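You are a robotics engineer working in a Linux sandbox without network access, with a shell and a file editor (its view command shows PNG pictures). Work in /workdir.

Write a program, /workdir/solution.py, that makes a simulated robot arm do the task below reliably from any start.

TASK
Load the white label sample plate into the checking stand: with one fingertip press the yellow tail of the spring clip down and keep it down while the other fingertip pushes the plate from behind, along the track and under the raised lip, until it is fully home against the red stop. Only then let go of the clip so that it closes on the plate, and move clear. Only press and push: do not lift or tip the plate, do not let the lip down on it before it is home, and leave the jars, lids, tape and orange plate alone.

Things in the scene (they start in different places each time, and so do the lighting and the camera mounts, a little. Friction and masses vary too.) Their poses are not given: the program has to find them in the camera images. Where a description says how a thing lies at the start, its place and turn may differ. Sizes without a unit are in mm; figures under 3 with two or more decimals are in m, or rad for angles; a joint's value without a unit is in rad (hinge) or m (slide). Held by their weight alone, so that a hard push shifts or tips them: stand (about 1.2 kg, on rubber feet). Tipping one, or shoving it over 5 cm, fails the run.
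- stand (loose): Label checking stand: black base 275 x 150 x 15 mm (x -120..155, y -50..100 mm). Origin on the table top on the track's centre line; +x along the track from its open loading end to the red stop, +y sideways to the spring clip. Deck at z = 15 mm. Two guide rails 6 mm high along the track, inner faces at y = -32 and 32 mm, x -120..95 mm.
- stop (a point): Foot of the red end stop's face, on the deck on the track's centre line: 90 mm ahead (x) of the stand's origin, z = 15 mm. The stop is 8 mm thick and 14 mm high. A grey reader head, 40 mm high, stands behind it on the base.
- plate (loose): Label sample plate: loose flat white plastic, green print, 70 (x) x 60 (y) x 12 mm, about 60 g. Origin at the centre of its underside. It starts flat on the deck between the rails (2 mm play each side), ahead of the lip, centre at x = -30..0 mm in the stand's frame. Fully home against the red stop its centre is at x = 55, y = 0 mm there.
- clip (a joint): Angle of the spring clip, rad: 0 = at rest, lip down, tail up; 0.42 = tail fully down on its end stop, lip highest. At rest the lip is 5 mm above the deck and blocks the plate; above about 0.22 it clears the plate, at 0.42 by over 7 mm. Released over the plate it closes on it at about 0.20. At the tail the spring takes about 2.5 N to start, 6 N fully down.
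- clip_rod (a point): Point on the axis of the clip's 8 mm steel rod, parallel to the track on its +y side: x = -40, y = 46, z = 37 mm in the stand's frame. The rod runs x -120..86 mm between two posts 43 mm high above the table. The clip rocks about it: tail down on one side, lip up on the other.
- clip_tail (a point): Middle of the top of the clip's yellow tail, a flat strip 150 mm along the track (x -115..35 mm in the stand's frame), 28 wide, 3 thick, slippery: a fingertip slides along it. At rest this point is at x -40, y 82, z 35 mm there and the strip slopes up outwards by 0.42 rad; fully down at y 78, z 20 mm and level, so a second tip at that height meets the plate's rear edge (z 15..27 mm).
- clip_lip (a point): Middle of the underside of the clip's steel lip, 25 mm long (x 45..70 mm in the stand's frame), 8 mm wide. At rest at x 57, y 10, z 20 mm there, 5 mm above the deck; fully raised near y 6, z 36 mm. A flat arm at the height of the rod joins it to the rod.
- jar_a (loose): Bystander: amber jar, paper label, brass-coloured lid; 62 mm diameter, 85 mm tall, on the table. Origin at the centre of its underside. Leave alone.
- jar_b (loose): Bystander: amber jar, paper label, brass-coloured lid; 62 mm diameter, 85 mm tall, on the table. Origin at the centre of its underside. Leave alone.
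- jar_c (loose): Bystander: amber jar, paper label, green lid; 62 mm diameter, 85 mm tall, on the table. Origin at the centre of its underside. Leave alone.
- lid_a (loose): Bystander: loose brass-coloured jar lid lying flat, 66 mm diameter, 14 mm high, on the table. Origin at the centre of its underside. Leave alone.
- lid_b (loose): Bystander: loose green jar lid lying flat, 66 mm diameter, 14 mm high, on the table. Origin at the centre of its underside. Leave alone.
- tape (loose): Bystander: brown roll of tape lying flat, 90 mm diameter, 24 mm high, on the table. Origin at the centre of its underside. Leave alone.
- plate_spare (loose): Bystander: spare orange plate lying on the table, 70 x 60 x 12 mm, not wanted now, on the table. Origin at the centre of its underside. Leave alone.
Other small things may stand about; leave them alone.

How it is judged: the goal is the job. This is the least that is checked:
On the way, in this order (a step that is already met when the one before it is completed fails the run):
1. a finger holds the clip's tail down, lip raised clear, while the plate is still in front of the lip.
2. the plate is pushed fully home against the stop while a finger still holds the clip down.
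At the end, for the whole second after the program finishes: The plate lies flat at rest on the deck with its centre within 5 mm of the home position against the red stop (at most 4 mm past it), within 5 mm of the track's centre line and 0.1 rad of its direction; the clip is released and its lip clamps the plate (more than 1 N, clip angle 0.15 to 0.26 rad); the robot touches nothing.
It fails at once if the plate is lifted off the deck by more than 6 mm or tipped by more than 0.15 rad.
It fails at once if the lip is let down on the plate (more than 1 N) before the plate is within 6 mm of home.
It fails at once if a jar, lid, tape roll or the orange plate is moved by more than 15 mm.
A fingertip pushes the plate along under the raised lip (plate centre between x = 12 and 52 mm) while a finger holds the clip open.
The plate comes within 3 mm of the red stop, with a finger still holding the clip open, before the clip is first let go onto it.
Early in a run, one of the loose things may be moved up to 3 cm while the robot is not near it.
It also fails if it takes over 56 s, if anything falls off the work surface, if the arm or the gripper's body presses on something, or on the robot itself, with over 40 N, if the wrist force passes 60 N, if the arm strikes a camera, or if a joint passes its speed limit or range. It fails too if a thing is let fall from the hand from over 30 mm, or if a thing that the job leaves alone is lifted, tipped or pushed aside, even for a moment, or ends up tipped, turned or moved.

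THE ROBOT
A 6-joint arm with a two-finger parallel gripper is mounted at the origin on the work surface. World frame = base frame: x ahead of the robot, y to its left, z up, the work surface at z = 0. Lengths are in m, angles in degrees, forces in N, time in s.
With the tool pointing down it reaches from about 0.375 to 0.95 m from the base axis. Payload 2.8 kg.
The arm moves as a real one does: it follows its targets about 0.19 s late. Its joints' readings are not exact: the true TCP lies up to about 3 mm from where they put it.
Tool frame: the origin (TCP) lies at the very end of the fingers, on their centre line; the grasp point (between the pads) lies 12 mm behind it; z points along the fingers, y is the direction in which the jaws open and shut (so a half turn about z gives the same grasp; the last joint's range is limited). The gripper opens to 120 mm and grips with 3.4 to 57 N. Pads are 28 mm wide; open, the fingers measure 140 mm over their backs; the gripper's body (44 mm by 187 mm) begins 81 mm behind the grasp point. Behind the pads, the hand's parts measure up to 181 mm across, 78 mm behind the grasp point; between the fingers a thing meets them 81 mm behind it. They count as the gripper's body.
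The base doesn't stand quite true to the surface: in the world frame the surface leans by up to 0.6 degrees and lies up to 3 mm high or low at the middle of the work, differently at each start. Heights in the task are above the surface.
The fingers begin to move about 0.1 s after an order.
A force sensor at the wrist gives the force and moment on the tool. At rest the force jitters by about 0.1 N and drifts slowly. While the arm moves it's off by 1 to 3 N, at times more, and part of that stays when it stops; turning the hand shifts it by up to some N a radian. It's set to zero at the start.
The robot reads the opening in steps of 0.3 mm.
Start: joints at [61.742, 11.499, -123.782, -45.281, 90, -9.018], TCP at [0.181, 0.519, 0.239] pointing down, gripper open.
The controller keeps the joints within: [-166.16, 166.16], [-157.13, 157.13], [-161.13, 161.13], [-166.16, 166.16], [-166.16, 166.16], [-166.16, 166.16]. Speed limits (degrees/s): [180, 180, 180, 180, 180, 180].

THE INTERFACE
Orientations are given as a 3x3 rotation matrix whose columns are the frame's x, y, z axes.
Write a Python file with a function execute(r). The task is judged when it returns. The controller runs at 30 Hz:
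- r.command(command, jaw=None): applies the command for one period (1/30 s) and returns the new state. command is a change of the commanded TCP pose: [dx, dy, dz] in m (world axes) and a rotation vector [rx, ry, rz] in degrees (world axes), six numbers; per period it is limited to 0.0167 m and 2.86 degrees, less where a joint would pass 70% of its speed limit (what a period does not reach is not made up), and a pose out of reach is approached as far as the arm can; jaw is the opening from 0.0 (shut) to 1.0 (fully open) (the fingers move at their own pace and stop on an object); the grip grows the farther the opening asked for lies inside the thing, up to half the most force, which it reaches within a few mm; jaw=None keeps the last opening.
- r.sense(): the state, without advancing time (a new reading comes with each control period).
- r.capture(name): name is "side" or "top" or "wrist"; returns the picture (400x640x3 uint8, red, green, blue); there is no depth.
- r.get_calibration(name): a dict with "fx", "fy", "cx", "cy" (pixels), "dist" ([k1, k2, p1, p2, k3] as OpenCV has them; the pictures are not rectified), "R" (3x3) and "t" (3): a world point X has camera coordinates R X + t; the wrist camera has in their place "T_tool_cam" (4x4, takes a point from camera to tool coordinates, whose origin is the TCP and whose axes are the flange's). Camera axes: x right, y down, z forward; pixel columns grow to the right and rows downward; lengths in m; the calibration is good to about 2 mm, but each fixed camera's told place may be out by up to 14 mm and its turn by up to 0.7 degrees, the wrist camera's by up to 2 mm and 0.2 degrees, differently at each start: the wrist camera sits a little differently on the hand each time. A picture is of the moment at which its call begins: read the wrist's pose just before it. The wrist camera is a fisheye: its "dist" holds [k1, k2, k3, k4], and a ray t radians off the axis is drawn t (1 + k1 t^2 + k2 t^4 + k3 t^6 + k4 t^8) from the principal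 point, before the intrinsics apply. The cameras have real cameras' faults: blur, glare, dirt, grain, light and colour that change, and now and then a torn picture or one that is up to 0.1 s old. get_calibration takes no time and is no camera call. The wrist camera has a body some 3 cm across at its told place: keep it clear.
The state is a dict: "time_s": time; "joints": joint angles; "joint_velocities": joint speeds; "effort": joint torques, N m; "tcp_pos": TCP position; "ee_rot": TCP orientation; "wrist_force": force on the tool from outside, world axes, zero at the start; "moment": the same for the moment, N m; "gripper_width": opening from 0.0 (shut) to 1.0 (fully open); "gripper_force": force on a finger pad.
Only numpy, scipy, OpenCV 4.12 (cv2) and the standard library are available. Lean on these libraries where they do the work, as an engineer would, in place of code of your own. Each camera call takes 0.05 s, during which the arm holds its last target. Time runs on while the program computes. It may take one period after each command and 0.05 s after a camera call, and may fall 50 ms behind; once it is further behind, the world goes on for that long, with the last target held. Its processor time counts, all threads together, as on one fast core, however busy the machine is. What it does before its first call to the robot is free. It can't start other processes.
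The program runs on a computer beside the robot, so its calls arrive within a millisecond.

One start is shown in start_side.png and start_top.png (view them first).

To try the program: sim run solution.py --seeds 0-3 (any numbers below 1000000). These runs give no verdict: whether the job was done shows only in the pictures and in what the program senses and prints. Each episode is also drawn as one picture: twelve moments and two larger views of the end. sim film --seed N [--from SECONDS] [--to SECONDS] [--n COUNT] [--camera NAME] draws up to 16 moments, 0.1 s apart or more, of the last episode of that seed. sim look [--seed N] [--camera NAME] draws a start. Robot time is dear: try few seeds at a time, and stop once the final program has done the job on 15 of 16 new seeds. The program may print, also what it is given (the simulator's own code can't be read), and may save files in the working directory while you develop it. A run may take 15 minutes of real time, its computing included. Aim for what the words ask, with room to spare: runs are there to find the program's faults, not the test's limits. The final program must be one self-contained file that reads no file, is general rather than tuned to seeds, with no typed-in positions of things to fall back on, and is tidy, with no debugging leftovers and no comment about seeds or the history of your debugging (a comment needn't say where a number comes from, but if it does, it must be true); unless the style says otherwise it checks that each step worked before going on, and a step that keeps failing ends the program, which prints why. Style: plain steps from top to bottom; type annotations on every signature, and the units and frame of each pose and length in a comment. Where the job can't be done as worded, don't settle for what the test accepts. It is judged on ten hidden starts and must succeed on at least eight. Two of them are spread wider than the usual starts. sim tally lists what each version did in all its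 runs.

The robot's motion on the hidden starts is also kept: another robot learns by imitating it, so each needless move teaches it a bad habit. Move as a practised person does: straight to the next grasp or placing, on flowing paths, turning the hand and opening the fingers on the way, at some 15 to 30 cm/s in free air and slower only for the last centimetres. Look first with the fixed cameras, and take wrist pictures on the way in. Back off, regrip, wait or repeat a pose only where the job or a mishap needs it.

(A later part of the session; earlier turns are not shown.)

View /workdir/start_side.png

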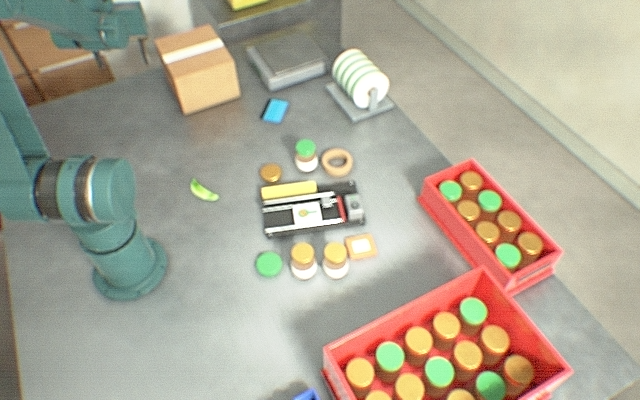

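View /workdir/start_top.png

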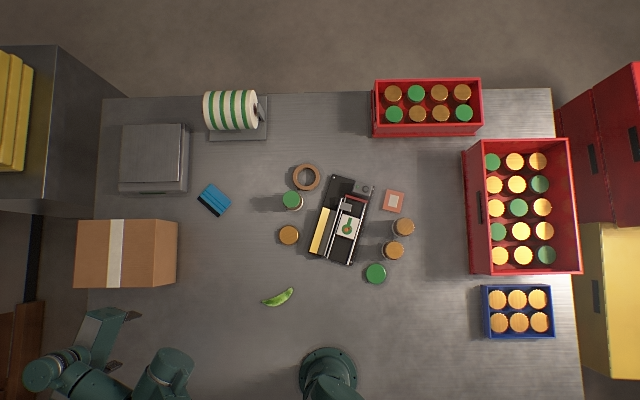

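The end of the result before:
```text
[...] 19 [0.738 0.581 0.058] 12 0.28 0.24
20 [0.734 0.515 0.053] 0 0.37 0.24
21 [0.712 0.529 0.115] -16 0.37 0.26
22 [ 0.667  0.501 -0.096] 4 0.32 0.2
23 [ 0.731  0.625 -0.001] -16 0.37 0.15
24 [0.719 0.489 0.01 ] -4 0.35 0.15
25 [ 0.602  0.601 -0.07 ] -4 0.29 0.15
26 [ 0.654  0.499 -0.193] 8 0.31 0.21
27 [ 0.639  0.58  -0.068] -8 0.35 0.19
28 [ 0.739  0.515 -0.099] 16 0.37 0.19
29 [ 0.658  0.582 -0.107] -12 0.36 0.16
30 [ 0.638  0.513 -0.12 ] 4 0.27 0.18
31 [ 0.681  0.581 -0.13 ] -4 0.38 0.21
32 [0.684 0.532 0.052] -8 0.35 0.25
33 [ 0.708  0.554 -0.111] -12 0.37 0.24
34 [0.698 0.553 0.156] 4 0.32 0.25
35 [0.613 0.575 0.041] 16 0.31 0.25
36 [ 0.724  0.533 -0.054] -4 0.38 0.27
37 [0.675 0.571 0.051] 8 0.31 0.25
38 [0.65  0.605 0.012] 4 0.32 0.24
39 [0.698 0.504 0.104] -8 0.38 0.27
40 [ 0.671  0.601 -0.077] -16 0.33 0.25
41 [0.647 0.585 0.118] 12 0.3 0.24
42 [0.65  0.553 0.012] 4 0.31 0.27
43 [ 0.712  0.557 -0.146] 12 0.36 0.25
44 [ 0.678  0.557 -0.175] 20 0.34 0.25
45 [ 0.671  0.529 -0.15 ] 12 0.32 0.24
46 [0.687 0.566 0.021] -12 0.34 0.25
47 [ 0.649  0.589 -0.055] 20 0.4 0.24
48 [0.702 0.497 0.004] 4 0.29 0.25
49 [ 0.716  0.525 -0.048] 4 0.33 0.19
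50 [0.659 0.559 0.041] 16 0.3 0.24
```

```bash
cd /workdir; cat > vis.py <<'E'
"""Load the label plate into the checking stand.

One fingertip holds the clip's tail down and slides along it while the other
pushes the plate home.

Frames: "world" is the robot's base frame. "stand" has its origin on the table
under the track's centre line, x towards the red stop, y towards the clip, z up.
Lengths are in m, angles in rad, forces in N and times in s unless noted.
"""
from dataclasses import dataclass
from typing import Any, Callable, Optional

import cv2
import numpy as np
from scipy.interpolate import BPoly
from scipy.ndimage import map_coordinates
from scipy.optimize import least_squares
from scipy.spatial.transform import Rotation

Array = np.ndarray
Projector = Callable[[Array], Array]  # world points (..., 3), m -> pixels (..., 2)

# The stand's geometry (m, stand frame).
PLATE_HALF = 0.035  # half the plate's length
PLATE_TOP = 0.027
PLATE_HOME = 0.055  # x of the plate's centre against the stop
TAIL_UP = 0.035  # z of the middle of the tail at rest
TAIL_DOWN = 0.020  # z of the tail on its end stop
TAIL_OUTER = (0.0948, 0.0407)  # y, z of the tail's long edges at rest
TAIL_INNER = (0.0692, 0.0293)
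TAIL_ENDS = (-0.115, 0.035)  # x
RAIL_OUTER = (-0.038, 0.021)  # y, z of the outer top edge of the rail away from the clip

# Rough look of the stand from above: x0, x1, y0, y1 (m, stand frame), brightness, yellowness.
STAND_LOOK = [
    (-0.120, 0.155, -0.050, 0.100, 0.10, 0.0),  # base
    (-0.120, 0.095, -0.038, -0.032, 0.70, 0.0),  # rails
    (-0.120, 0.095, 0.032, 0.038, 0.70, 0.0),
    (-0.120, 0.086, 0.042, 0.050, 0.60, 0.0),  # rod
    (-0.115, 0.035, 0.050, 0.069, 0.40, 0.0),  # the tail's steel web
    (-0.115, 0.035, 0.069, 0.095, 0.85, 0.5),  # tail
    (-0.050, 0.020, -0.030, 0.030, 0.80, 0.0),  # plate
    (0.045, 0.070, 0.006, 0.042, 0.50, 0.0),  # lip and its arm
    (0.090, 0.150, -0.032, 0.032, 0.33, 0.0),  # stop and reader head
]
LOOK_CENTRE = np.array([0.017, 0.025])  # m, stand frame: the middle of a template
LOOK_HEIGHT = 0.027  # m, world z of the plane that pictures are mapped on to
CELL = 0.004  # m, one cell of an overhead map
LOOK_HALF = 44  # cells, half a template's side
YAWS = np.radians(np.arange(-180, 180, 4))  # rad, world: the templates' turns
BRIGHT, YELLOW = 0, 1  # feature channels


class StepFailed(Exception):
    """A step did not work and the program cannot go on."""


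@dataclass
class Stand:
    """Where the stand and the plate are."""

    origin: Array  # m, world
    yaw: float  # rad, about world z
    plate_x: float  # m, stand frame: the plate's centre

    def to_world(self, points: Any) -> Array:
        """Stand frame -> world, for points (..., 3) in m."""
        return self.origin + np.asarray(points) @ self.axes().T

    def from_world(self, points: Array) -> Array:
        """World -> stand frame, for points (..., 3) in m."""
        return (points - self.origin) @ self.axes()

    def axes(self) -> Array:
        """The stand's axes as columns, in world axes."""
        return Rotation.from_euler("z", self.yaw).as_matrix()


# ---------------------------------------------------------------- vision


def intrinsics(cal: dict) -> Array:
    """Camera matrix, in pixels."""
    return np.array([[cal["fx"], 0, cal["cx"]], [0, cal["fy"], cal["cy"]], [0, 0, 1]])


def fixed_projector(cal: dict) -> Projector:
    """Projection into a fixed camera."""
    rvec = cv2.Rodrigues(np.asarray(cal["R"]))[0]

    def project(points: Array) -> Array:
        pixels = cv2.projectPoints(points.reshape(-1, 3), rvec, np.asarray(cal["t"]),
                                   intrinsics(cal), np.asarray(cal["dist"]))[0]
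        return pixels.reshape(*points.shape[:-1], 2)

    return project


def wrist_projector(cal: dict, state: dict) -> Projector:
    """Projection into the wrist camera with the hand where `state` has it."""
    tool_cam = np.asarray(cal["T_tool_cam"])
    axes = state["ee_rot"] @ tool_cam[:3, :3]  # world
    centre = state["tcp_pos"] + state["ee_rot"] @ tool_cam[:3, 3]  # m, world

    def project(points: Array) -> Array:
        rays = (points.reshape(-1, 3) - centre) @ axes
        pixels = cv2.fisheye.distortPoints((rays[:, :2] / rays[:, 2:])[None],
                                           intrinsics(cal), np.asarray(cal["dist"]))
        return pixels.reshape(*points.shape[:-1], 2)

    return project


def features(picture: Array) -> Array:
    """Brightness and yellowness of an RGB picture, as two channels."""
    mix = np.array([[0.3, 0.5, 0.2], [0.5, 0.5, -1.0]])
    return cv2.GaussianBlur(cv2.transform(picture.astype(np.float32), mix), (0, 0), 1.0)


def band_pass(overhead: Array) -> Array:
    """Take grain and uneven light out of an overhead map."""
    return cv2.GaussianBlur(overhead, (0, 0), 1) - cv2.GaussianBlur(overhead, (0, 0), 6)


def stand_template(yaw: float) -> Array:
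    """Overhead map of the stand turned by `yaw` (rad, world); rows run along world x."""
    side = np.arange(-LOOK_HALF, LOOK_HALF + 1) * CELL  # m
    u, v = np.meshgrid(side, side, indexing="ij")
    x = LOOK_CENTRE[0] + np.cos(yaw) * u + np.sin(yaw) * v  # m, stand frame
    y = LOOK_CENTRE[1] - np.sin(yaw) * u + np.cos(yaw) * v
    overhead = np.full((*x.shape, 2), (0.5, 0.0), np.float32)
    for x0, x1, y0, y1, bright, yellow in STAND_LOOK:
        overhead[(x0 <= x) & (x <= x1) & (y0 <= y) & (y <= y1)] = bright, yellow
    return band_pass(overhead)


TEMPLATES = [(yaw, stand_template(yaw)) for yaw in YAWS]


def match_stand(feat: Array, project: Projector, centre: Array, reach: float,
                yaw: float, turn: float) -> tuple[float, Stand]:
    """Best template match (score up to 1) and its pose.

    Searches within `reach` (m) of `centre` (m, world x and y) and `turn` of `yaw` (rad, world).
    """
    half = round(reach / CELL) + LOOK_HALF
    xs, ys = (c + np.arange(-half, half + 1) * CELL for c in centre)  # m, world
    grid = np.stack(np.meshgrid(xs, ys, [LOOK_HEIGHT], indexing="ij"), -1)[:, :, 0]
    overhead = band_pass(cv2.remap(feat, project(grid).astype(np.float32), None,
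                                   cv2.INTER_LINEAR, borderMode=cv2.BORDER_REPLICATE))
    matches = []
    for angle, template in TEMPLATES:
        if np.cos(angle - yaw) >= np.cos(turn):
            scores = cv2.matchTemplate(overhead, template, cv2.TM_CCOEFF_NORMED)
            _, score, _, (col, row) = cv2.minMaxLoc(scores)
            matches.append((score, angle, xs[row + LOOK_HALF], ys[col + LOOK_HALF]))
    score, angle, x, y = max(matches)
    middle = Stand(np.array([x, y, 0.0]), angle, 0.0)
    return score, Stand(middle.to_world([*-LOOK_CENTRE, 0.0]), angle, -0.015)


def sample(feat: Array, channel: int, pixels: Array) -> Array:
    """A feature channel's values at pixels (..., 2); NaN outside the picture."""
    return map_coordinates(feat[..., channel], [pixels[..., 1], pixels[..., 0]], order=1, cval=np.nan)


def find_plate(feat: Array, project: Projector, stand: Stand, low: float, high: float) -> float:
    """x of the plate's centre (m, stand frame) between `low` and `high`; NaN if it is not seen."""
    xs = np.arange(low, high, 0.0005)  # m, stand frame
    ys = np.linspace(-0.024, -0.004, 9)  # m, stand frame: the side that the lip leaves in view

    def brightness(offset: float) -> Array:
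        points = np.stack(np.meshgrid(xs + offset, ys, [PLATE_TOP], indexing="ij"), -1)[:, :, 0]
        return sample(feat, BRIGHT, project(stand.to_world(points))).mean(axis=1)

    rear = brightness(-PLATE_HALF + 0.001) - brightness(-PLATE_HALF - 0.001)
    body = brightness(-PLATE_HALF + 0.003) - brightness(-PLATE_HALF - 0.004)
    contrast = np.nan_to_num(np.minimum(rear, body))
    return float(xs[contrast.argmax()]) if contrast.max() > 10 else np.nan


def model_edges() -> list[tuple[Array, Array, int]]:
    """The stand's clear edges: points on each (m, stand frame), the way out of it, its channel."""
    rear, front = TAIL_ENDS
    lines = [
        ((rear, *TAIL_OUTER), (front, *TAIL_OUTER), (0, 1, 0), YELLOW, 16),
        ((rear, *TAIL_INNER), (front, *TAIL_INNER), (0, -1, 0), YELLOW, 16),
        ((rear, *TAIL_INNER), (rear, *TAIL_OUTER), (-1, 0, 0), YELLOW, 8),
        ((front, *TAIL_INNER), (front, *TAIL_OUTER), (1, 0, 0), YELLOW, 8),
        ((rear, *RAIL_OUTER), (front, *RAIL_OUTER), (0, -1, 0), BRIGHT, 16),
    ]
    return [(np.linspace(a, b, n + 4)[2:-2], np.array(out, float), channel)
            for a, b, out, channel, n in lines]


def fit_edges(feat: Array, project: Projector, guess: Stand, reach: float) -> Optional[Stand]:
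    """Fit the stand's pose to edges found within `reach` (m) of where `guess` has them."""
    offsets = np.arange(-reach, reach, 0.00025)  # m
    points, seen, normals, edge_ids = [], [], [], []
    for edge_id, (line, outward, channel) in enumerate(model_edges()):
        pixels = project(guess.to_world(line[:, None] + offsets[:, None] * outward))
        fall = np.nan_to_num(-np.gradient(sample(feat, channel, pixels), axis=1))
        clear = fall.max(axis=1) > 0.4
        across = pixels[:, -1] - pixels[:, 0]
        points.append(line[clear])
        seen.append(pixels[np.arange(len(line)), fall.argmax(axis=1)][clear])
        normals.append((across / np.linalg.norm(across, axis=1, keepdims=True))[clear])
        edge_ids.append(np.full(clear.sum(), edge_id))
    points, seen, normals, edge_ids = map(np.concatenate, (points, seen, normals, edge_ids))

    def misfit(pose: Array) -> Array:  # pixels; the last term keeps the stand near the table
        error = project(Stand(pose[:3], pose[3], 0.0).to_world(points)) - seen
        return np.append((error * normals).sum(axis=1), pose[2] / 0.01)

    if len(points) < 30:
        return None
    fit = least_squares(misfit, [*guess.origin, guess.yaw], loss="soft_l1", f_scale=0.7,
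                        x_scale=0.01, max_nfev=12)
    good = np.bincount(edge_ids[np.abs(fit.fun[:-1]) < 2.0], minlength=5)
    if good.sum() < 32 or good[2] + good[3] < 4 or good[4] < 5:
        return None
    return Stand(fit.x[:3], fit.x[3], guess.plate_x)


def locate_from_wrist(picture: Array, project: Projector, guess: Stand) -> Optional[Stand]:
    """The stand and plate in a wrist picture, near `guess`; None if they are not seen well."""
    feat = features(picture)
    centre = guess.to_world([*LOOK_CENTRE, 0.0])[:2]  # m, world
    _, stand = match_stand(feat, project, centre, 0.06, guess.yaw, np.radians(12))
    for reach in (0.008, 0.003):  # m
        stand = fit_edges(feat, project, stand, reach)
        if stand is None:
            return None
    stand.plate_x = find_plate(feat, project, stand, -0.070, 0.020)
    return None if np.isnan(stand.plate_x) or abs(stand.origin[2]) > 0.02 else stand
E
cat > tv.py <<'E'
import pickle,glob,time
from vis import *
np.set_printoptions(precision=1,suppress=True)
def draw(im,pr,s):
    im=cv2.resize(im[...,::-1],None,fx=2,fy=2,interpolation=cv2.INTER_CUBIC)
    pts=[l for l,_,_ in model_edges()]+[np.linspace((s.plate_x+d,-.03,.027),(s.plate_x+d,.03,.027),8) for d in(-.035,.035)]
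    for p in pr(s.to_world(np.vstack(pts))): cv2.circle(im,tuple(np.round((p*2+.5)*8).astype(int)),12,(0,0,255),-1,cv2.LINE_AA,3)
    return im
if __name__=="__main__":
  rows=[]
  for f in sorted(glob.glob('data/p1*')):
    D=pickle.load(open(f,'rb'));row=[]
    t=time.time();sc,g=match_stand(features(D['top']),fixed_projector(D['cal']),np.array([.6,0]),.3,0,np.pi);print(sc,g.origin*1e3,np.degrees(g.yaw),time.time()-t)
    for st,im in D['pics']:
        pr=wrist_projector(D['wc'],st);t=time.time();s=locate_from_wrist(im,pr,g);print(s.origin*1e3,np.degrees(s.yaw).round(2),s.plate_x,time.time()-t)
        row.append(draw(im,pr,s)[:600,300:1000])
    rows.append(np.hstack(row))
  cv2.imwrite('m.png',np.vstack(rows))
E
python3 tv.py
```

View /workdir/m.png

```text
0.5420366525650024 [459.5 -57.7   0. ] -20.0 0.4424934387207031
[478.4 -59.4   0.3] -18.64 -0.025999999999999968 0.037894248962402344
[478.1 -58.8  -0.8] -18.58 -0.025499999999999967 0.03946876525878906
Traceback (most recent call last):
  File "/workdir/tv.py", line 15, in <module>
    pr=wrist_projector(D['wc'],st);t=time.time();s=locate_from_wrist(im,pr,g);print(s.origin*1e3,np.degrees(s.yaw).round(2),s.plate_x,time.time()-t)
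                                                                                    ^^^^^^^^
AttributeError: 'NoneType' object has no attribute 'origin'
```

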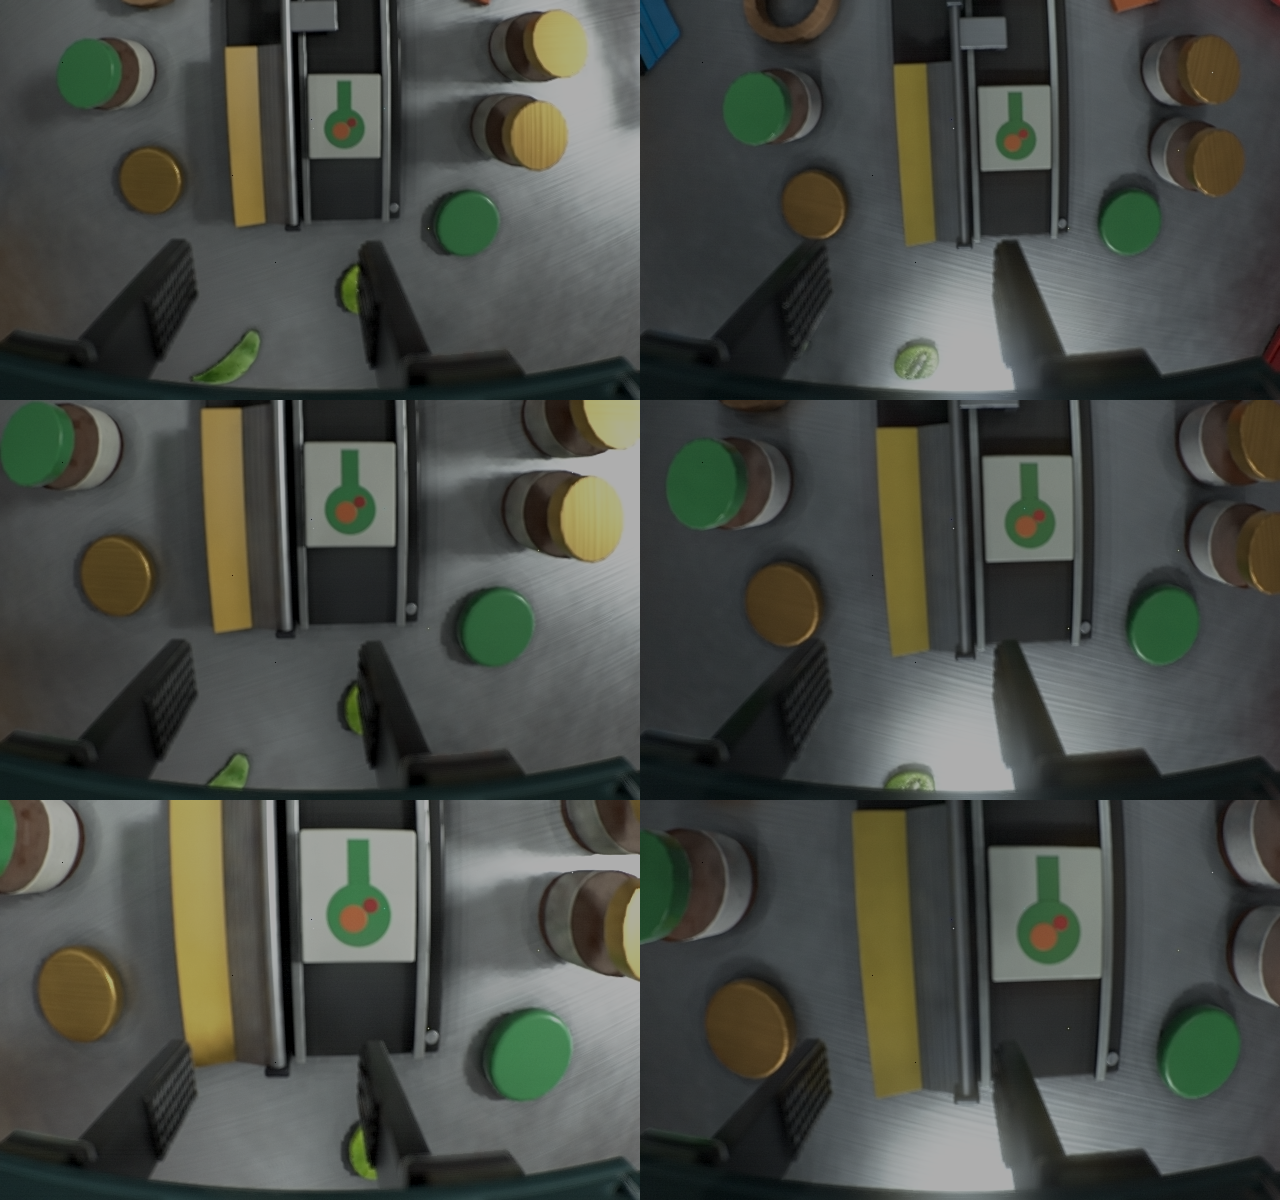

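```bash
cd /workdir; cat > tv2.py <<'E'
from tv import *
rows=[]
for f in sorted(glob.glob('data/p1*')):
    D=pickle.load(open(f,'rb'));row=[]
    sc,g=match_stand(features(D['top']),fixed_projector(D['cal']),np.array([.6,0]),.3,0,np.pi)
    for st,im in D['pics']:
        pr=wrist_projector(D['wc'],st);ft=features(im)
        sc,s=match_stand(ft,pr,g.to_world([*LOOK_CENTRE,0])[:2],.06,g.yaw,.21);print('match',sc,s.origin*1e3,np.degrees(s.yaw))
        for re in (.008,.003):
            n=fit_edges(ft,pr,s,re); print('  ',n and (n.origin*1e3,np.degrees(n.yaw))); s=n or s
        s.plate_x=find_plate(ft,pr,s,-.07,.02)
        row.append(draw(im,pr,s)[:600,300:1000])
    rows.append(np.hstack(row))
cv2.imwrite('m.png',np.vstack(rows))
E
python3 tv2.py
```

View /workdir/m.png

```text
match 0.5541583895683289 [475.5 -57.7   0. ] -20.0
   (array([478.1, -59.2,   0.2]), np.float64(-18.731444868885962))
   (array([478.4, -59.4,   0.3]), np.float64(-18.644264156277114))
match 0.5589811205863953 [471.5 -53.7   0. ] -20.0
   (array([477.9, -58.7,  -1.2]), np.float64(-18.55744322579777))
   (array([478.1, -58.8,  -0.8]), np.float64(-18.57681305251871))
match 0.414931982755661 [467.5 -53.7   0. ] -20.0
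   None
   None
match 0.57187420129776 [566.5 -28.7   0. ] 16.0
   (array([571.7, -26.2,   2.6]), np.float64(18.209023113925753))
   (array([572.1, -25.9,   2.7]), np.float64(18.328733410565818))
match 0.5808526277542114 [566.5 -24.7   0. ] 16.0
   (array([571.1, -26.1,   2.9]), np.float64(18.159756657572505))
   (array([571.8, -25.7,   2.3]), np.float64(18.43239336997005))
match 0.5346684455871582 [566.5 -24.7   0. ] 16.0
   (array([569.8, -27. ,   2.2]), np.float64(17.330812022901462))
   (array([571.1, -26. ,   1.7]), np.float64(18.172638422782526))
```

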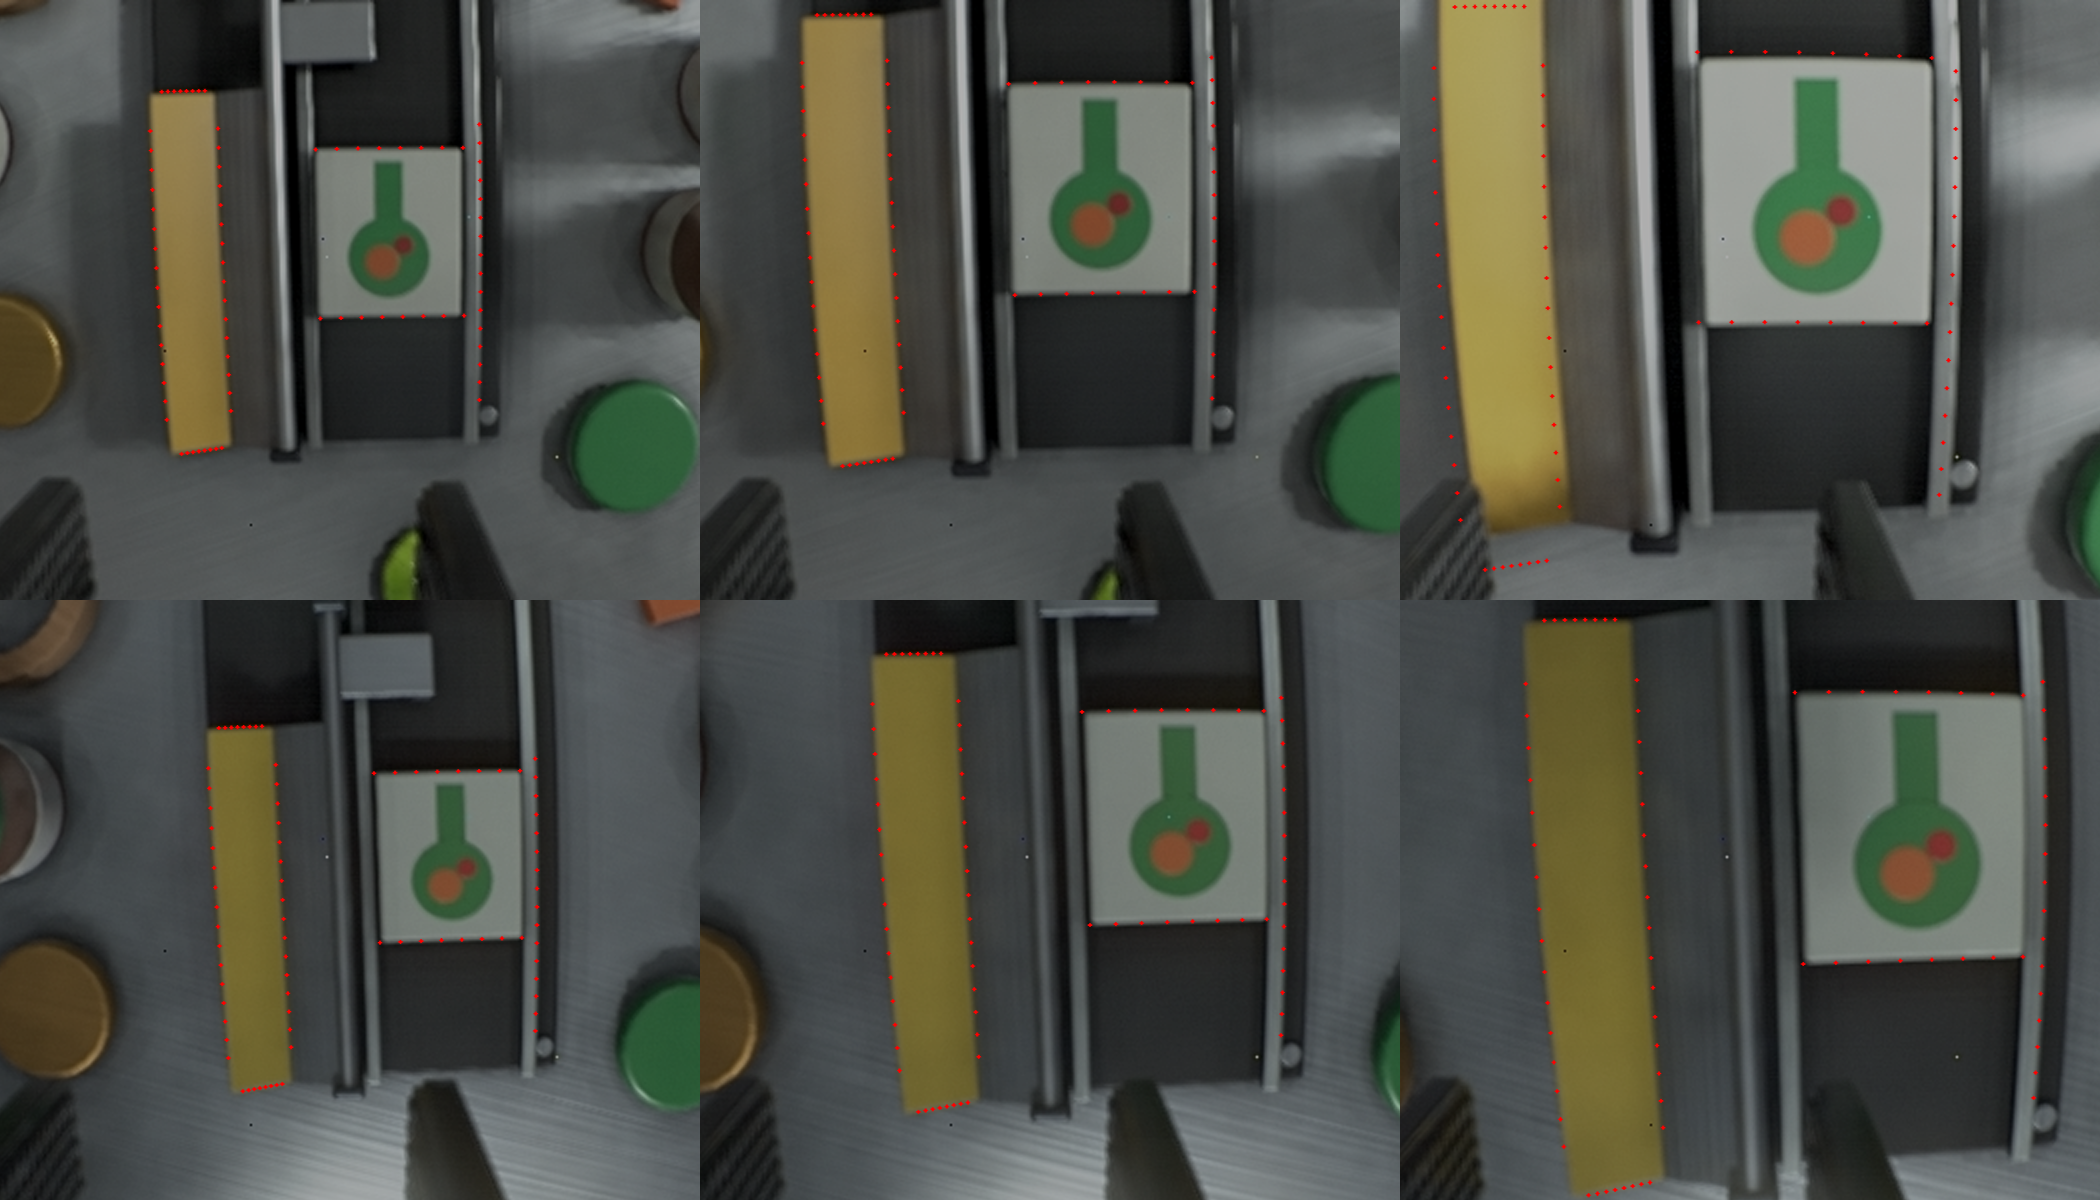

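```bash
cd /workdir; python3 - <<'E'
s=open('vis.py').read()
s=s.replace("from scipy.interpolate import BPoly","from scipy.interpolate import CubicHermiteSpline")
s=s.replace("""    (-0.050, 0.020, -0.030, 0.030, 0.80, 0.0),  # plate
""","""    (-0.060, 0.030, -0.030, 0.030, 0.45, 0.0),  # plate, wherever it starts
    (-0.040, 0.010, -0.030, 0.030, 0.75, 0.0),
""")
s=s.replace("np.arange(-180, 180, 4)","np.arange(-88, 89, 4)")
s=s.replace("""        pixels = project(guess.to_world(line[:, None] + offsets[:, None] * outward))
""","""        span = outward * (2, 1, 1)  # the guess is least sure along the track
        pixels = project(guess.to_world(line[:, None] + offsets[:, None] * span))
""")
s=s.replace("(0.008, 0.003)","(0.009, 0.003)")
open('vis.py','w').write(s)
E
python3 tv.py
cat > mot.py <<'E'


# ---------------------------------------------------------------- motion

PERIOD = 1 / 30  # s
LAG = 0.18  # s by which the arm follows its targets
JAW = 0.070 / 0.120  # opening that puts one tip on the track's centre line and one on the tail
HAND_Y = 0.039  # m, stand frame: the TCP, midway between those tips
FINGER_HALF = 0.014  # m, half a finger's width along the track
GAP = 0.010  # m left between the finger and the plate on the way down
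HOVER = 0.052  # m, stand frame: TCP height just above the tail
NEAR_REACH = 0.380  # m from the base axis: nearer than this the hand must lean
HAND_LENGTH = 0.24  # m from the wrist to the TCP


class Arm:
    """Streams absolute TCP targets and takes out the arm's steady following error."""

    def __init__(self, robot: Any) -> None:
        self.robot = robot
        self.state = robot.sense()
        self.pos = np.array(self.state["tcp_pos"])  # m, world: the last target
        self.rot = Rotation.from_matrix(self.state["ee_rot"])  # world: the last target
        self.sent_pos, self.sent_rot = self.pos, self.rot  # the same, as sent with the trim
        self.trim = np.zeros(6)  # m and rad, world axes
        self.sent = [(self.time, self.sent_pos, self.sent_rot)]
        self.forces = [np.zeros(3)]  # N, world axes

    @property
    def time(self) -> float:
        """Time now, s."""
        return self.robot.sense()["time_s"]

    @property
    def tcp(self) -> Array:
        """Measured TCP position (m, world)."""
        return np.asarray(self.state["tcp_pos"])

    def force(self, periods: int) -> Array:
        """Wrist force (N, world axes), averaged over the last `periods`."""
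        return np.mean(self.forces[-periods:], axis=0)

    def step(self, pos: Array, rot: Rotation, free: bool = False) -> None:
        """One period towards `pos` (m, world) and `rot`; in `free` air the trim is updated."""
        self.pos, self.rot = pos, rot
        move = pos + self.trim[:3] - self.sent_pos
        turn = (Rotation.from_rotvec(self.trim[3:]) * rot * self.sent_rot.inv()).as_rotvec()
        move *= 0.016 / max(np.linalg.norm(move), 0.016)
        turn *= 0.045 / max(np.linalg.norm(turn), 0.045)
        self.sent_pos = self.sent_pos + move
        self.sent_rot = Rotation.from_rotvec(turn) * self.sent_rot
        self.state = self.robot.command(np.r_[move, np.degrees(turn)], JAW)
        now = self.state["time_s"]
        self.sent = self.sent[-11:] + [(now, self.sent_pos, self.sent_rot)]
        self.forces.append(np.asarray(self.state["wrist_force"]))
        if free:
            times = [t for t, _, _ in self.sent]
            measured = Rotation.from_matrix(self.state["ee_rot"]).inv()
            errors = np.array([np.r_[p - self.tcp, (q * measured).as_rotvec()] for _, p, q in self.sent])
            error = np.array([np.interp(now - LAG, times, column) for column in errors.T])
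            self.trim += 0.06 * (error - self.trim)

    def look(self) -> tuple[Array, Projector]:
        """A wrist picture and the projection that goes with it."""
        project = wrist_projector(self.robot.get_calibration("wrist"), self.robot.sense())
        return self.robot.capture("wrist"), project


def ease(fraction: float) -> float:
    """Smooth ramp from 0 to 1."""
    u = float(np.clip(fraction, 0.0, 1.0))
    return u * u * (3 - 2 * u)


def entry_pose(stand: Stand) -> tuple[Array, Rotation]:
    """TCP position (m, world) and orientation with the tips above the tail and behind the plate."""
    pos = stand.to_world([stand.plate_x - PLATE_HALF - GAP - FINGER_HALF, HAND_Y, HOVER])
    lean = np.clip((NEAR_REACH - np.hypot(*pos[:2])) / HAND_LENGTH, 0.0, 0.2)  # about the jaw axis
    return pos, Rotation.from_euler("ZYX", [stand.yaw, lean, np.pi])


def consensus(sightings: list[Stand]) -> tuple[Stand, bool]:
    """Median of the latest sightings, and whether the newest and another one bear it out."""
    rows = np.array([[*s.origin, s.yaw, s.plate_x] for s in sightings[-3:]])
    middle = np.median(rows, axis=0)
    close = (np.abs(rows - middle) < [0.003, 0.003, 0.005, 0.02, 0.003]).all(axis=1)
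    return Stand(middle[:3], middle[3], middle[4]), bool(close[-1] and close.sum() >= 2)


# ---------------------------------------------------------------- steps


def find_stand(robot: Any) -> Stand:
    """Rough pose of the stand, from the top camera."""
    project = fixed_projector(robot.get_calibration("top"))
    for _ in range(4):
        feat = features(robot.capture("top"))
        score, stand = match_stand(feat, project, np.array([0.6, 0.0]), 0.32, 0.0, np.pi / 2)
        if score > 0.4:
            return stand
    raise StepFailed("the top camera does not show the stand")


def approach(arm: Arm, stand: Stand) -> Stand:
    """Sweep over the stand and down to the tail, refining the aim from wrist pictures."""
    start, start_rot = arm.pos, arm.rot
    goal, goal_rot = entry_pose(stand)
    across = 1.5 * np.linalg.norm((goal - start)[:2]) / 0.30  # s, for 0.30 m/s at the most
    end = across + 1.1  # s
    descent = CubicHermiteSpline([end - 2.0, end], [1.0, 0.0], [0.0, -0.035 / (start - goal)[2]])
    sightings: list[Stand] = []
    agreed = False
    t, next_look, last = 0.0, across - 0.3, arm.time
    while t < end:
        now = arm.time
        t, last = t + now - last, now
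        if not agreed and t > end - 0.55:  # do not go low before the pictures agree
            t, next_look = end - 0.55, min(next_look, t - 0.03) 
            if now > 15.0:
                raise StepFailed("the wrist camera does not show the stand and the plate clearly")
        aim, aim_rot = entry_pose(stand)
        goal = goal + 0.2 * (aim - goal)
        goal_rot = Rotation.from_rotvec(0.2 * (aim_rot * goal_rot.inv()).as_rotvec()) * goal_rot
        pos = start + ease(t / across) * (goal - start)
        pos[2] = goal[2] + descent(np.clip(t, end - 2.0, end)) * (start - goal)[2]
        turn = ease(t / (across - 0.3)) * (goal_rot * start_rot.inv()).as_rotvec()
        arm.step(pos, Rotation.from_rotvec(turn) * start_rot, free=True)
        if next_look <= t <= end - 0.55:
            next_look = t + 0.2
            sighting = locate_from_wrist(*arm.look(), stand)
            if sighting is not None:
                sightings.append(sighting)
                stand, agreed = consensus(sightings)
    return stand


def press_tail(arm: Arm, stand: Stand) -> tuple[float, Array]:
    """Press the tail on to its end stop. Returns its height (m, stand frame) and the force's zero (N)."""
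    target = stand.from_world(entry_pose(stand)[0])  # m, stand frame
    zero = arm.force(8)
    while True:
        target[2] -= np.clip(3.0 * (target[2] - TAIL_DOWN), 0.010, 0.035) * PERIOD
        arm.step(stand.to_world(target), arm.rot)
        height = stand.from_world(arm.tcp)[2]
        if height > TAIL_UP + 0.008:
            zero = arm.force(8)
        if (arm.force(2) - zero)[2] > 9.0:
            break
        if target[2] < TAIL_DOWN - 0.010:
            raise StepFailed("the finger did not find the tail's end stop")
    print("stop at", height, target, zero)
    return height, zero


def push_plate(arm: Arm, stand: Stand, height: float, zero: Array) -> None:
    target = stand.from_world(arm.pos)
    target[2] = height + 0.0007
    home = PLATE_HOME - PLATE_HALF - FINGER_HALF
    speed = 0.0
    while True:
        speed = min(speed + 0.25 * PERIOD, np.clip(3.0 * (home - 0.002 - target[0]), 0.008, 0.08))
        target[0] += speed * PERIOD
        arm.step(stand.to_world(target), arm.rot)
        f = (arm.force(2) - zero) @ stand.axes()
        if target[0] > home - 0.01 and f[0] < -6 or target[0] > home + 0.012:
            break
    target[0] = stand.from_world(arm.tcp)[0]
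    for _ in range(10):
        arm.step(stand.to_world(target), arm.rot)
    pic, project = arm.look()
    print("home", target, find_plate(features(pic), project, stand, 0.0, 0.07))
    for i in range(45):
        arm.step(stand.to_world(target + ease(i / 44) * np.array([0, 0, 0.1])), arm.rot)
    for _ in range(8):
        arm.step(arm.pos, arm.rot)
    pic, project = arm.look()
    print("after", find_plate(features(pic), project, stand, 0.0, 0.07))


def execute(r: Any) -> None:
    try:
        stand = find_stand(r)
        arm = Arm(r)
        stand = approach(arm, stand)
        height, zero = press_tail(arm, stand)
        push_plate(arm, stand, height, zero)
    except StepFailed as why:
        print(f"Stopped: {why}.")
E
cat > harness.py <<'E'

import pickle as _pk
_exec=execute; _LOG=dict(st=[],pics=[],sight=[])
class _W:
    def __init__(s,r): s.r=r
    def command(s,c,jaw=None):
        st=s.r.command(c,jaw); _LOG['st'].append((np.array(c),st)); return st
    def sense(s): return s.r.sense()
    def get_calibration(s,n): c=s.r.get_calibration(n); _LOG['cal_'+n]=c; return c
    def capture(s,n):
        st=s.r.sense(); im=s.r.capture(n); _LOG['pics'].append((n,st,im)); return im
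_loc=locate_from_wrist
def locate_from_wrist(*a):
    s=_loc(*a); st=_LOG['pics'][-1][1]
    print('  see t=%.2f z=%.0f'%(st['time_s'],st['tcp_pos'][2]*1e3), s and (np.round(s.origin*1e3,1),round(float(np.degrees(s.yaw)),2),round(s.plate_x*1e3,1))); return s
_app=approach
def approach(arm,stand):
    print('  top',np.round(stand.origin*1e3),round(np.degrees(stand.yaw)))
    s=_app(arm,stand); _LOG['stand']=(s.origin.copy(),s.yaw,s.plate_x); return s
def execute(r):
    try: _exec(_W(r))
    finally:
        o=_LOG.get('stand',[[0,0]])[0]; f='data/run_%d_%d.pkl'%(o[0]*1e3,o[1]*1e3); _pk.dump(_LOG,open(f,'wb')); print('  ',f)
E
cat > show.py <<'E'
import sys,pickle,numpy as np
from vis import *
np.set_printoptions(precision=1,suppress=True,linewidth=200,sign=' ',floatmode='fixed')
D=pickle.load(open(sys.argv[1],'rb'));S=Stand(*D['stand']);t0=float(sys.argv[2]);k=int(sys.argv[3])
prev=None
for i,(c,s) in enumerate(D['st']):
    v=0 if prev is None else np.linalg.norm(s['tcp_pos']-prev['tcp_pos'])/(s['time_s']-prev['time_s']);prev=s
    if s['time_s']>t0 and i%k==0: print('%.2f'%s['time_s'],S.from_world(s['tcp_pos'])*1e3,'v%.0f'%(v*1e3),'cmd',c[:3]@S.axes()*1e3,'F',s['wrist_force']@S.axes(),'rot',Rotation.from_matrix(S.axes().T@s['ee_rot']@np.diag([1,-1,-1])).as_rotvec(degrees=True),'w%.1f'%(s['gripper_width']*120))
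E
cat vis.py mot.py harness.py > dev.py; sim run dev.py --seeds 1
```

```text
0.5361649394035339 [463.5 -57.7   0. ] -20.0 0.30365610122680664
[478.4 -59.4   0.4] -18.67 -0.025999999999999968 0.03992795944213867
[478.1 -58.8  -0.7] -18.61 -0.025499999999999967 0.03792548179626465
[478.4 -59.1  -0.9] -18.95 -0.025999999999999968 0.03919172286987305
0.6879004836082458 [558.5  -8.7   0. ] 16.0 0.27597951889038086
[572.  -26.    2.9] 18.31 -0.020999999999999963 0.03747296333312988
[571.5 -25.9   2.3] 18.29 -0.020499999999999963 0.03804922103881836
[571.1 -26.    1.6] 18.16 -0.020499999999999963 0.039938926696777344
seed 1: ran (10.52 s, 0.13 s of it while the program computed)
  peaks (forces smoothed over 0.04 s; joint_speed as a share of its limit): {'wrist_N': 33.99, 'joint_speed': 0.23}
  printed:
      top [559.  -9.   0.] 16
      see t=2.88 z=211 (array([571.9, -26. ,   3.9]), 17.94, -20.5)
      see t=3.10 z=192 (array([571.6, -26.7,   3. ]), 17.93, -20.5)
      see t=3.32 z=169 (array([571.4, -26.7,   2.4]), 17.99, -20.5)
      see t=3.53 z=145 (array([571.4, -26.5,   2.4]), 18.19, -20.5)
    stop at 0.017364331129346412 [-0.0795      0.039       0.01844006] [0.05311941 0.18921151 1.06784329]
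    home [-0.00884577  0.039       0.01806433] 0.043500000000000004
    after 0.043000000000000003
       data/run_571_-26.pkl
seed 1 drawn, picture: /workdir/pics/film_4_1.png
1 run
```

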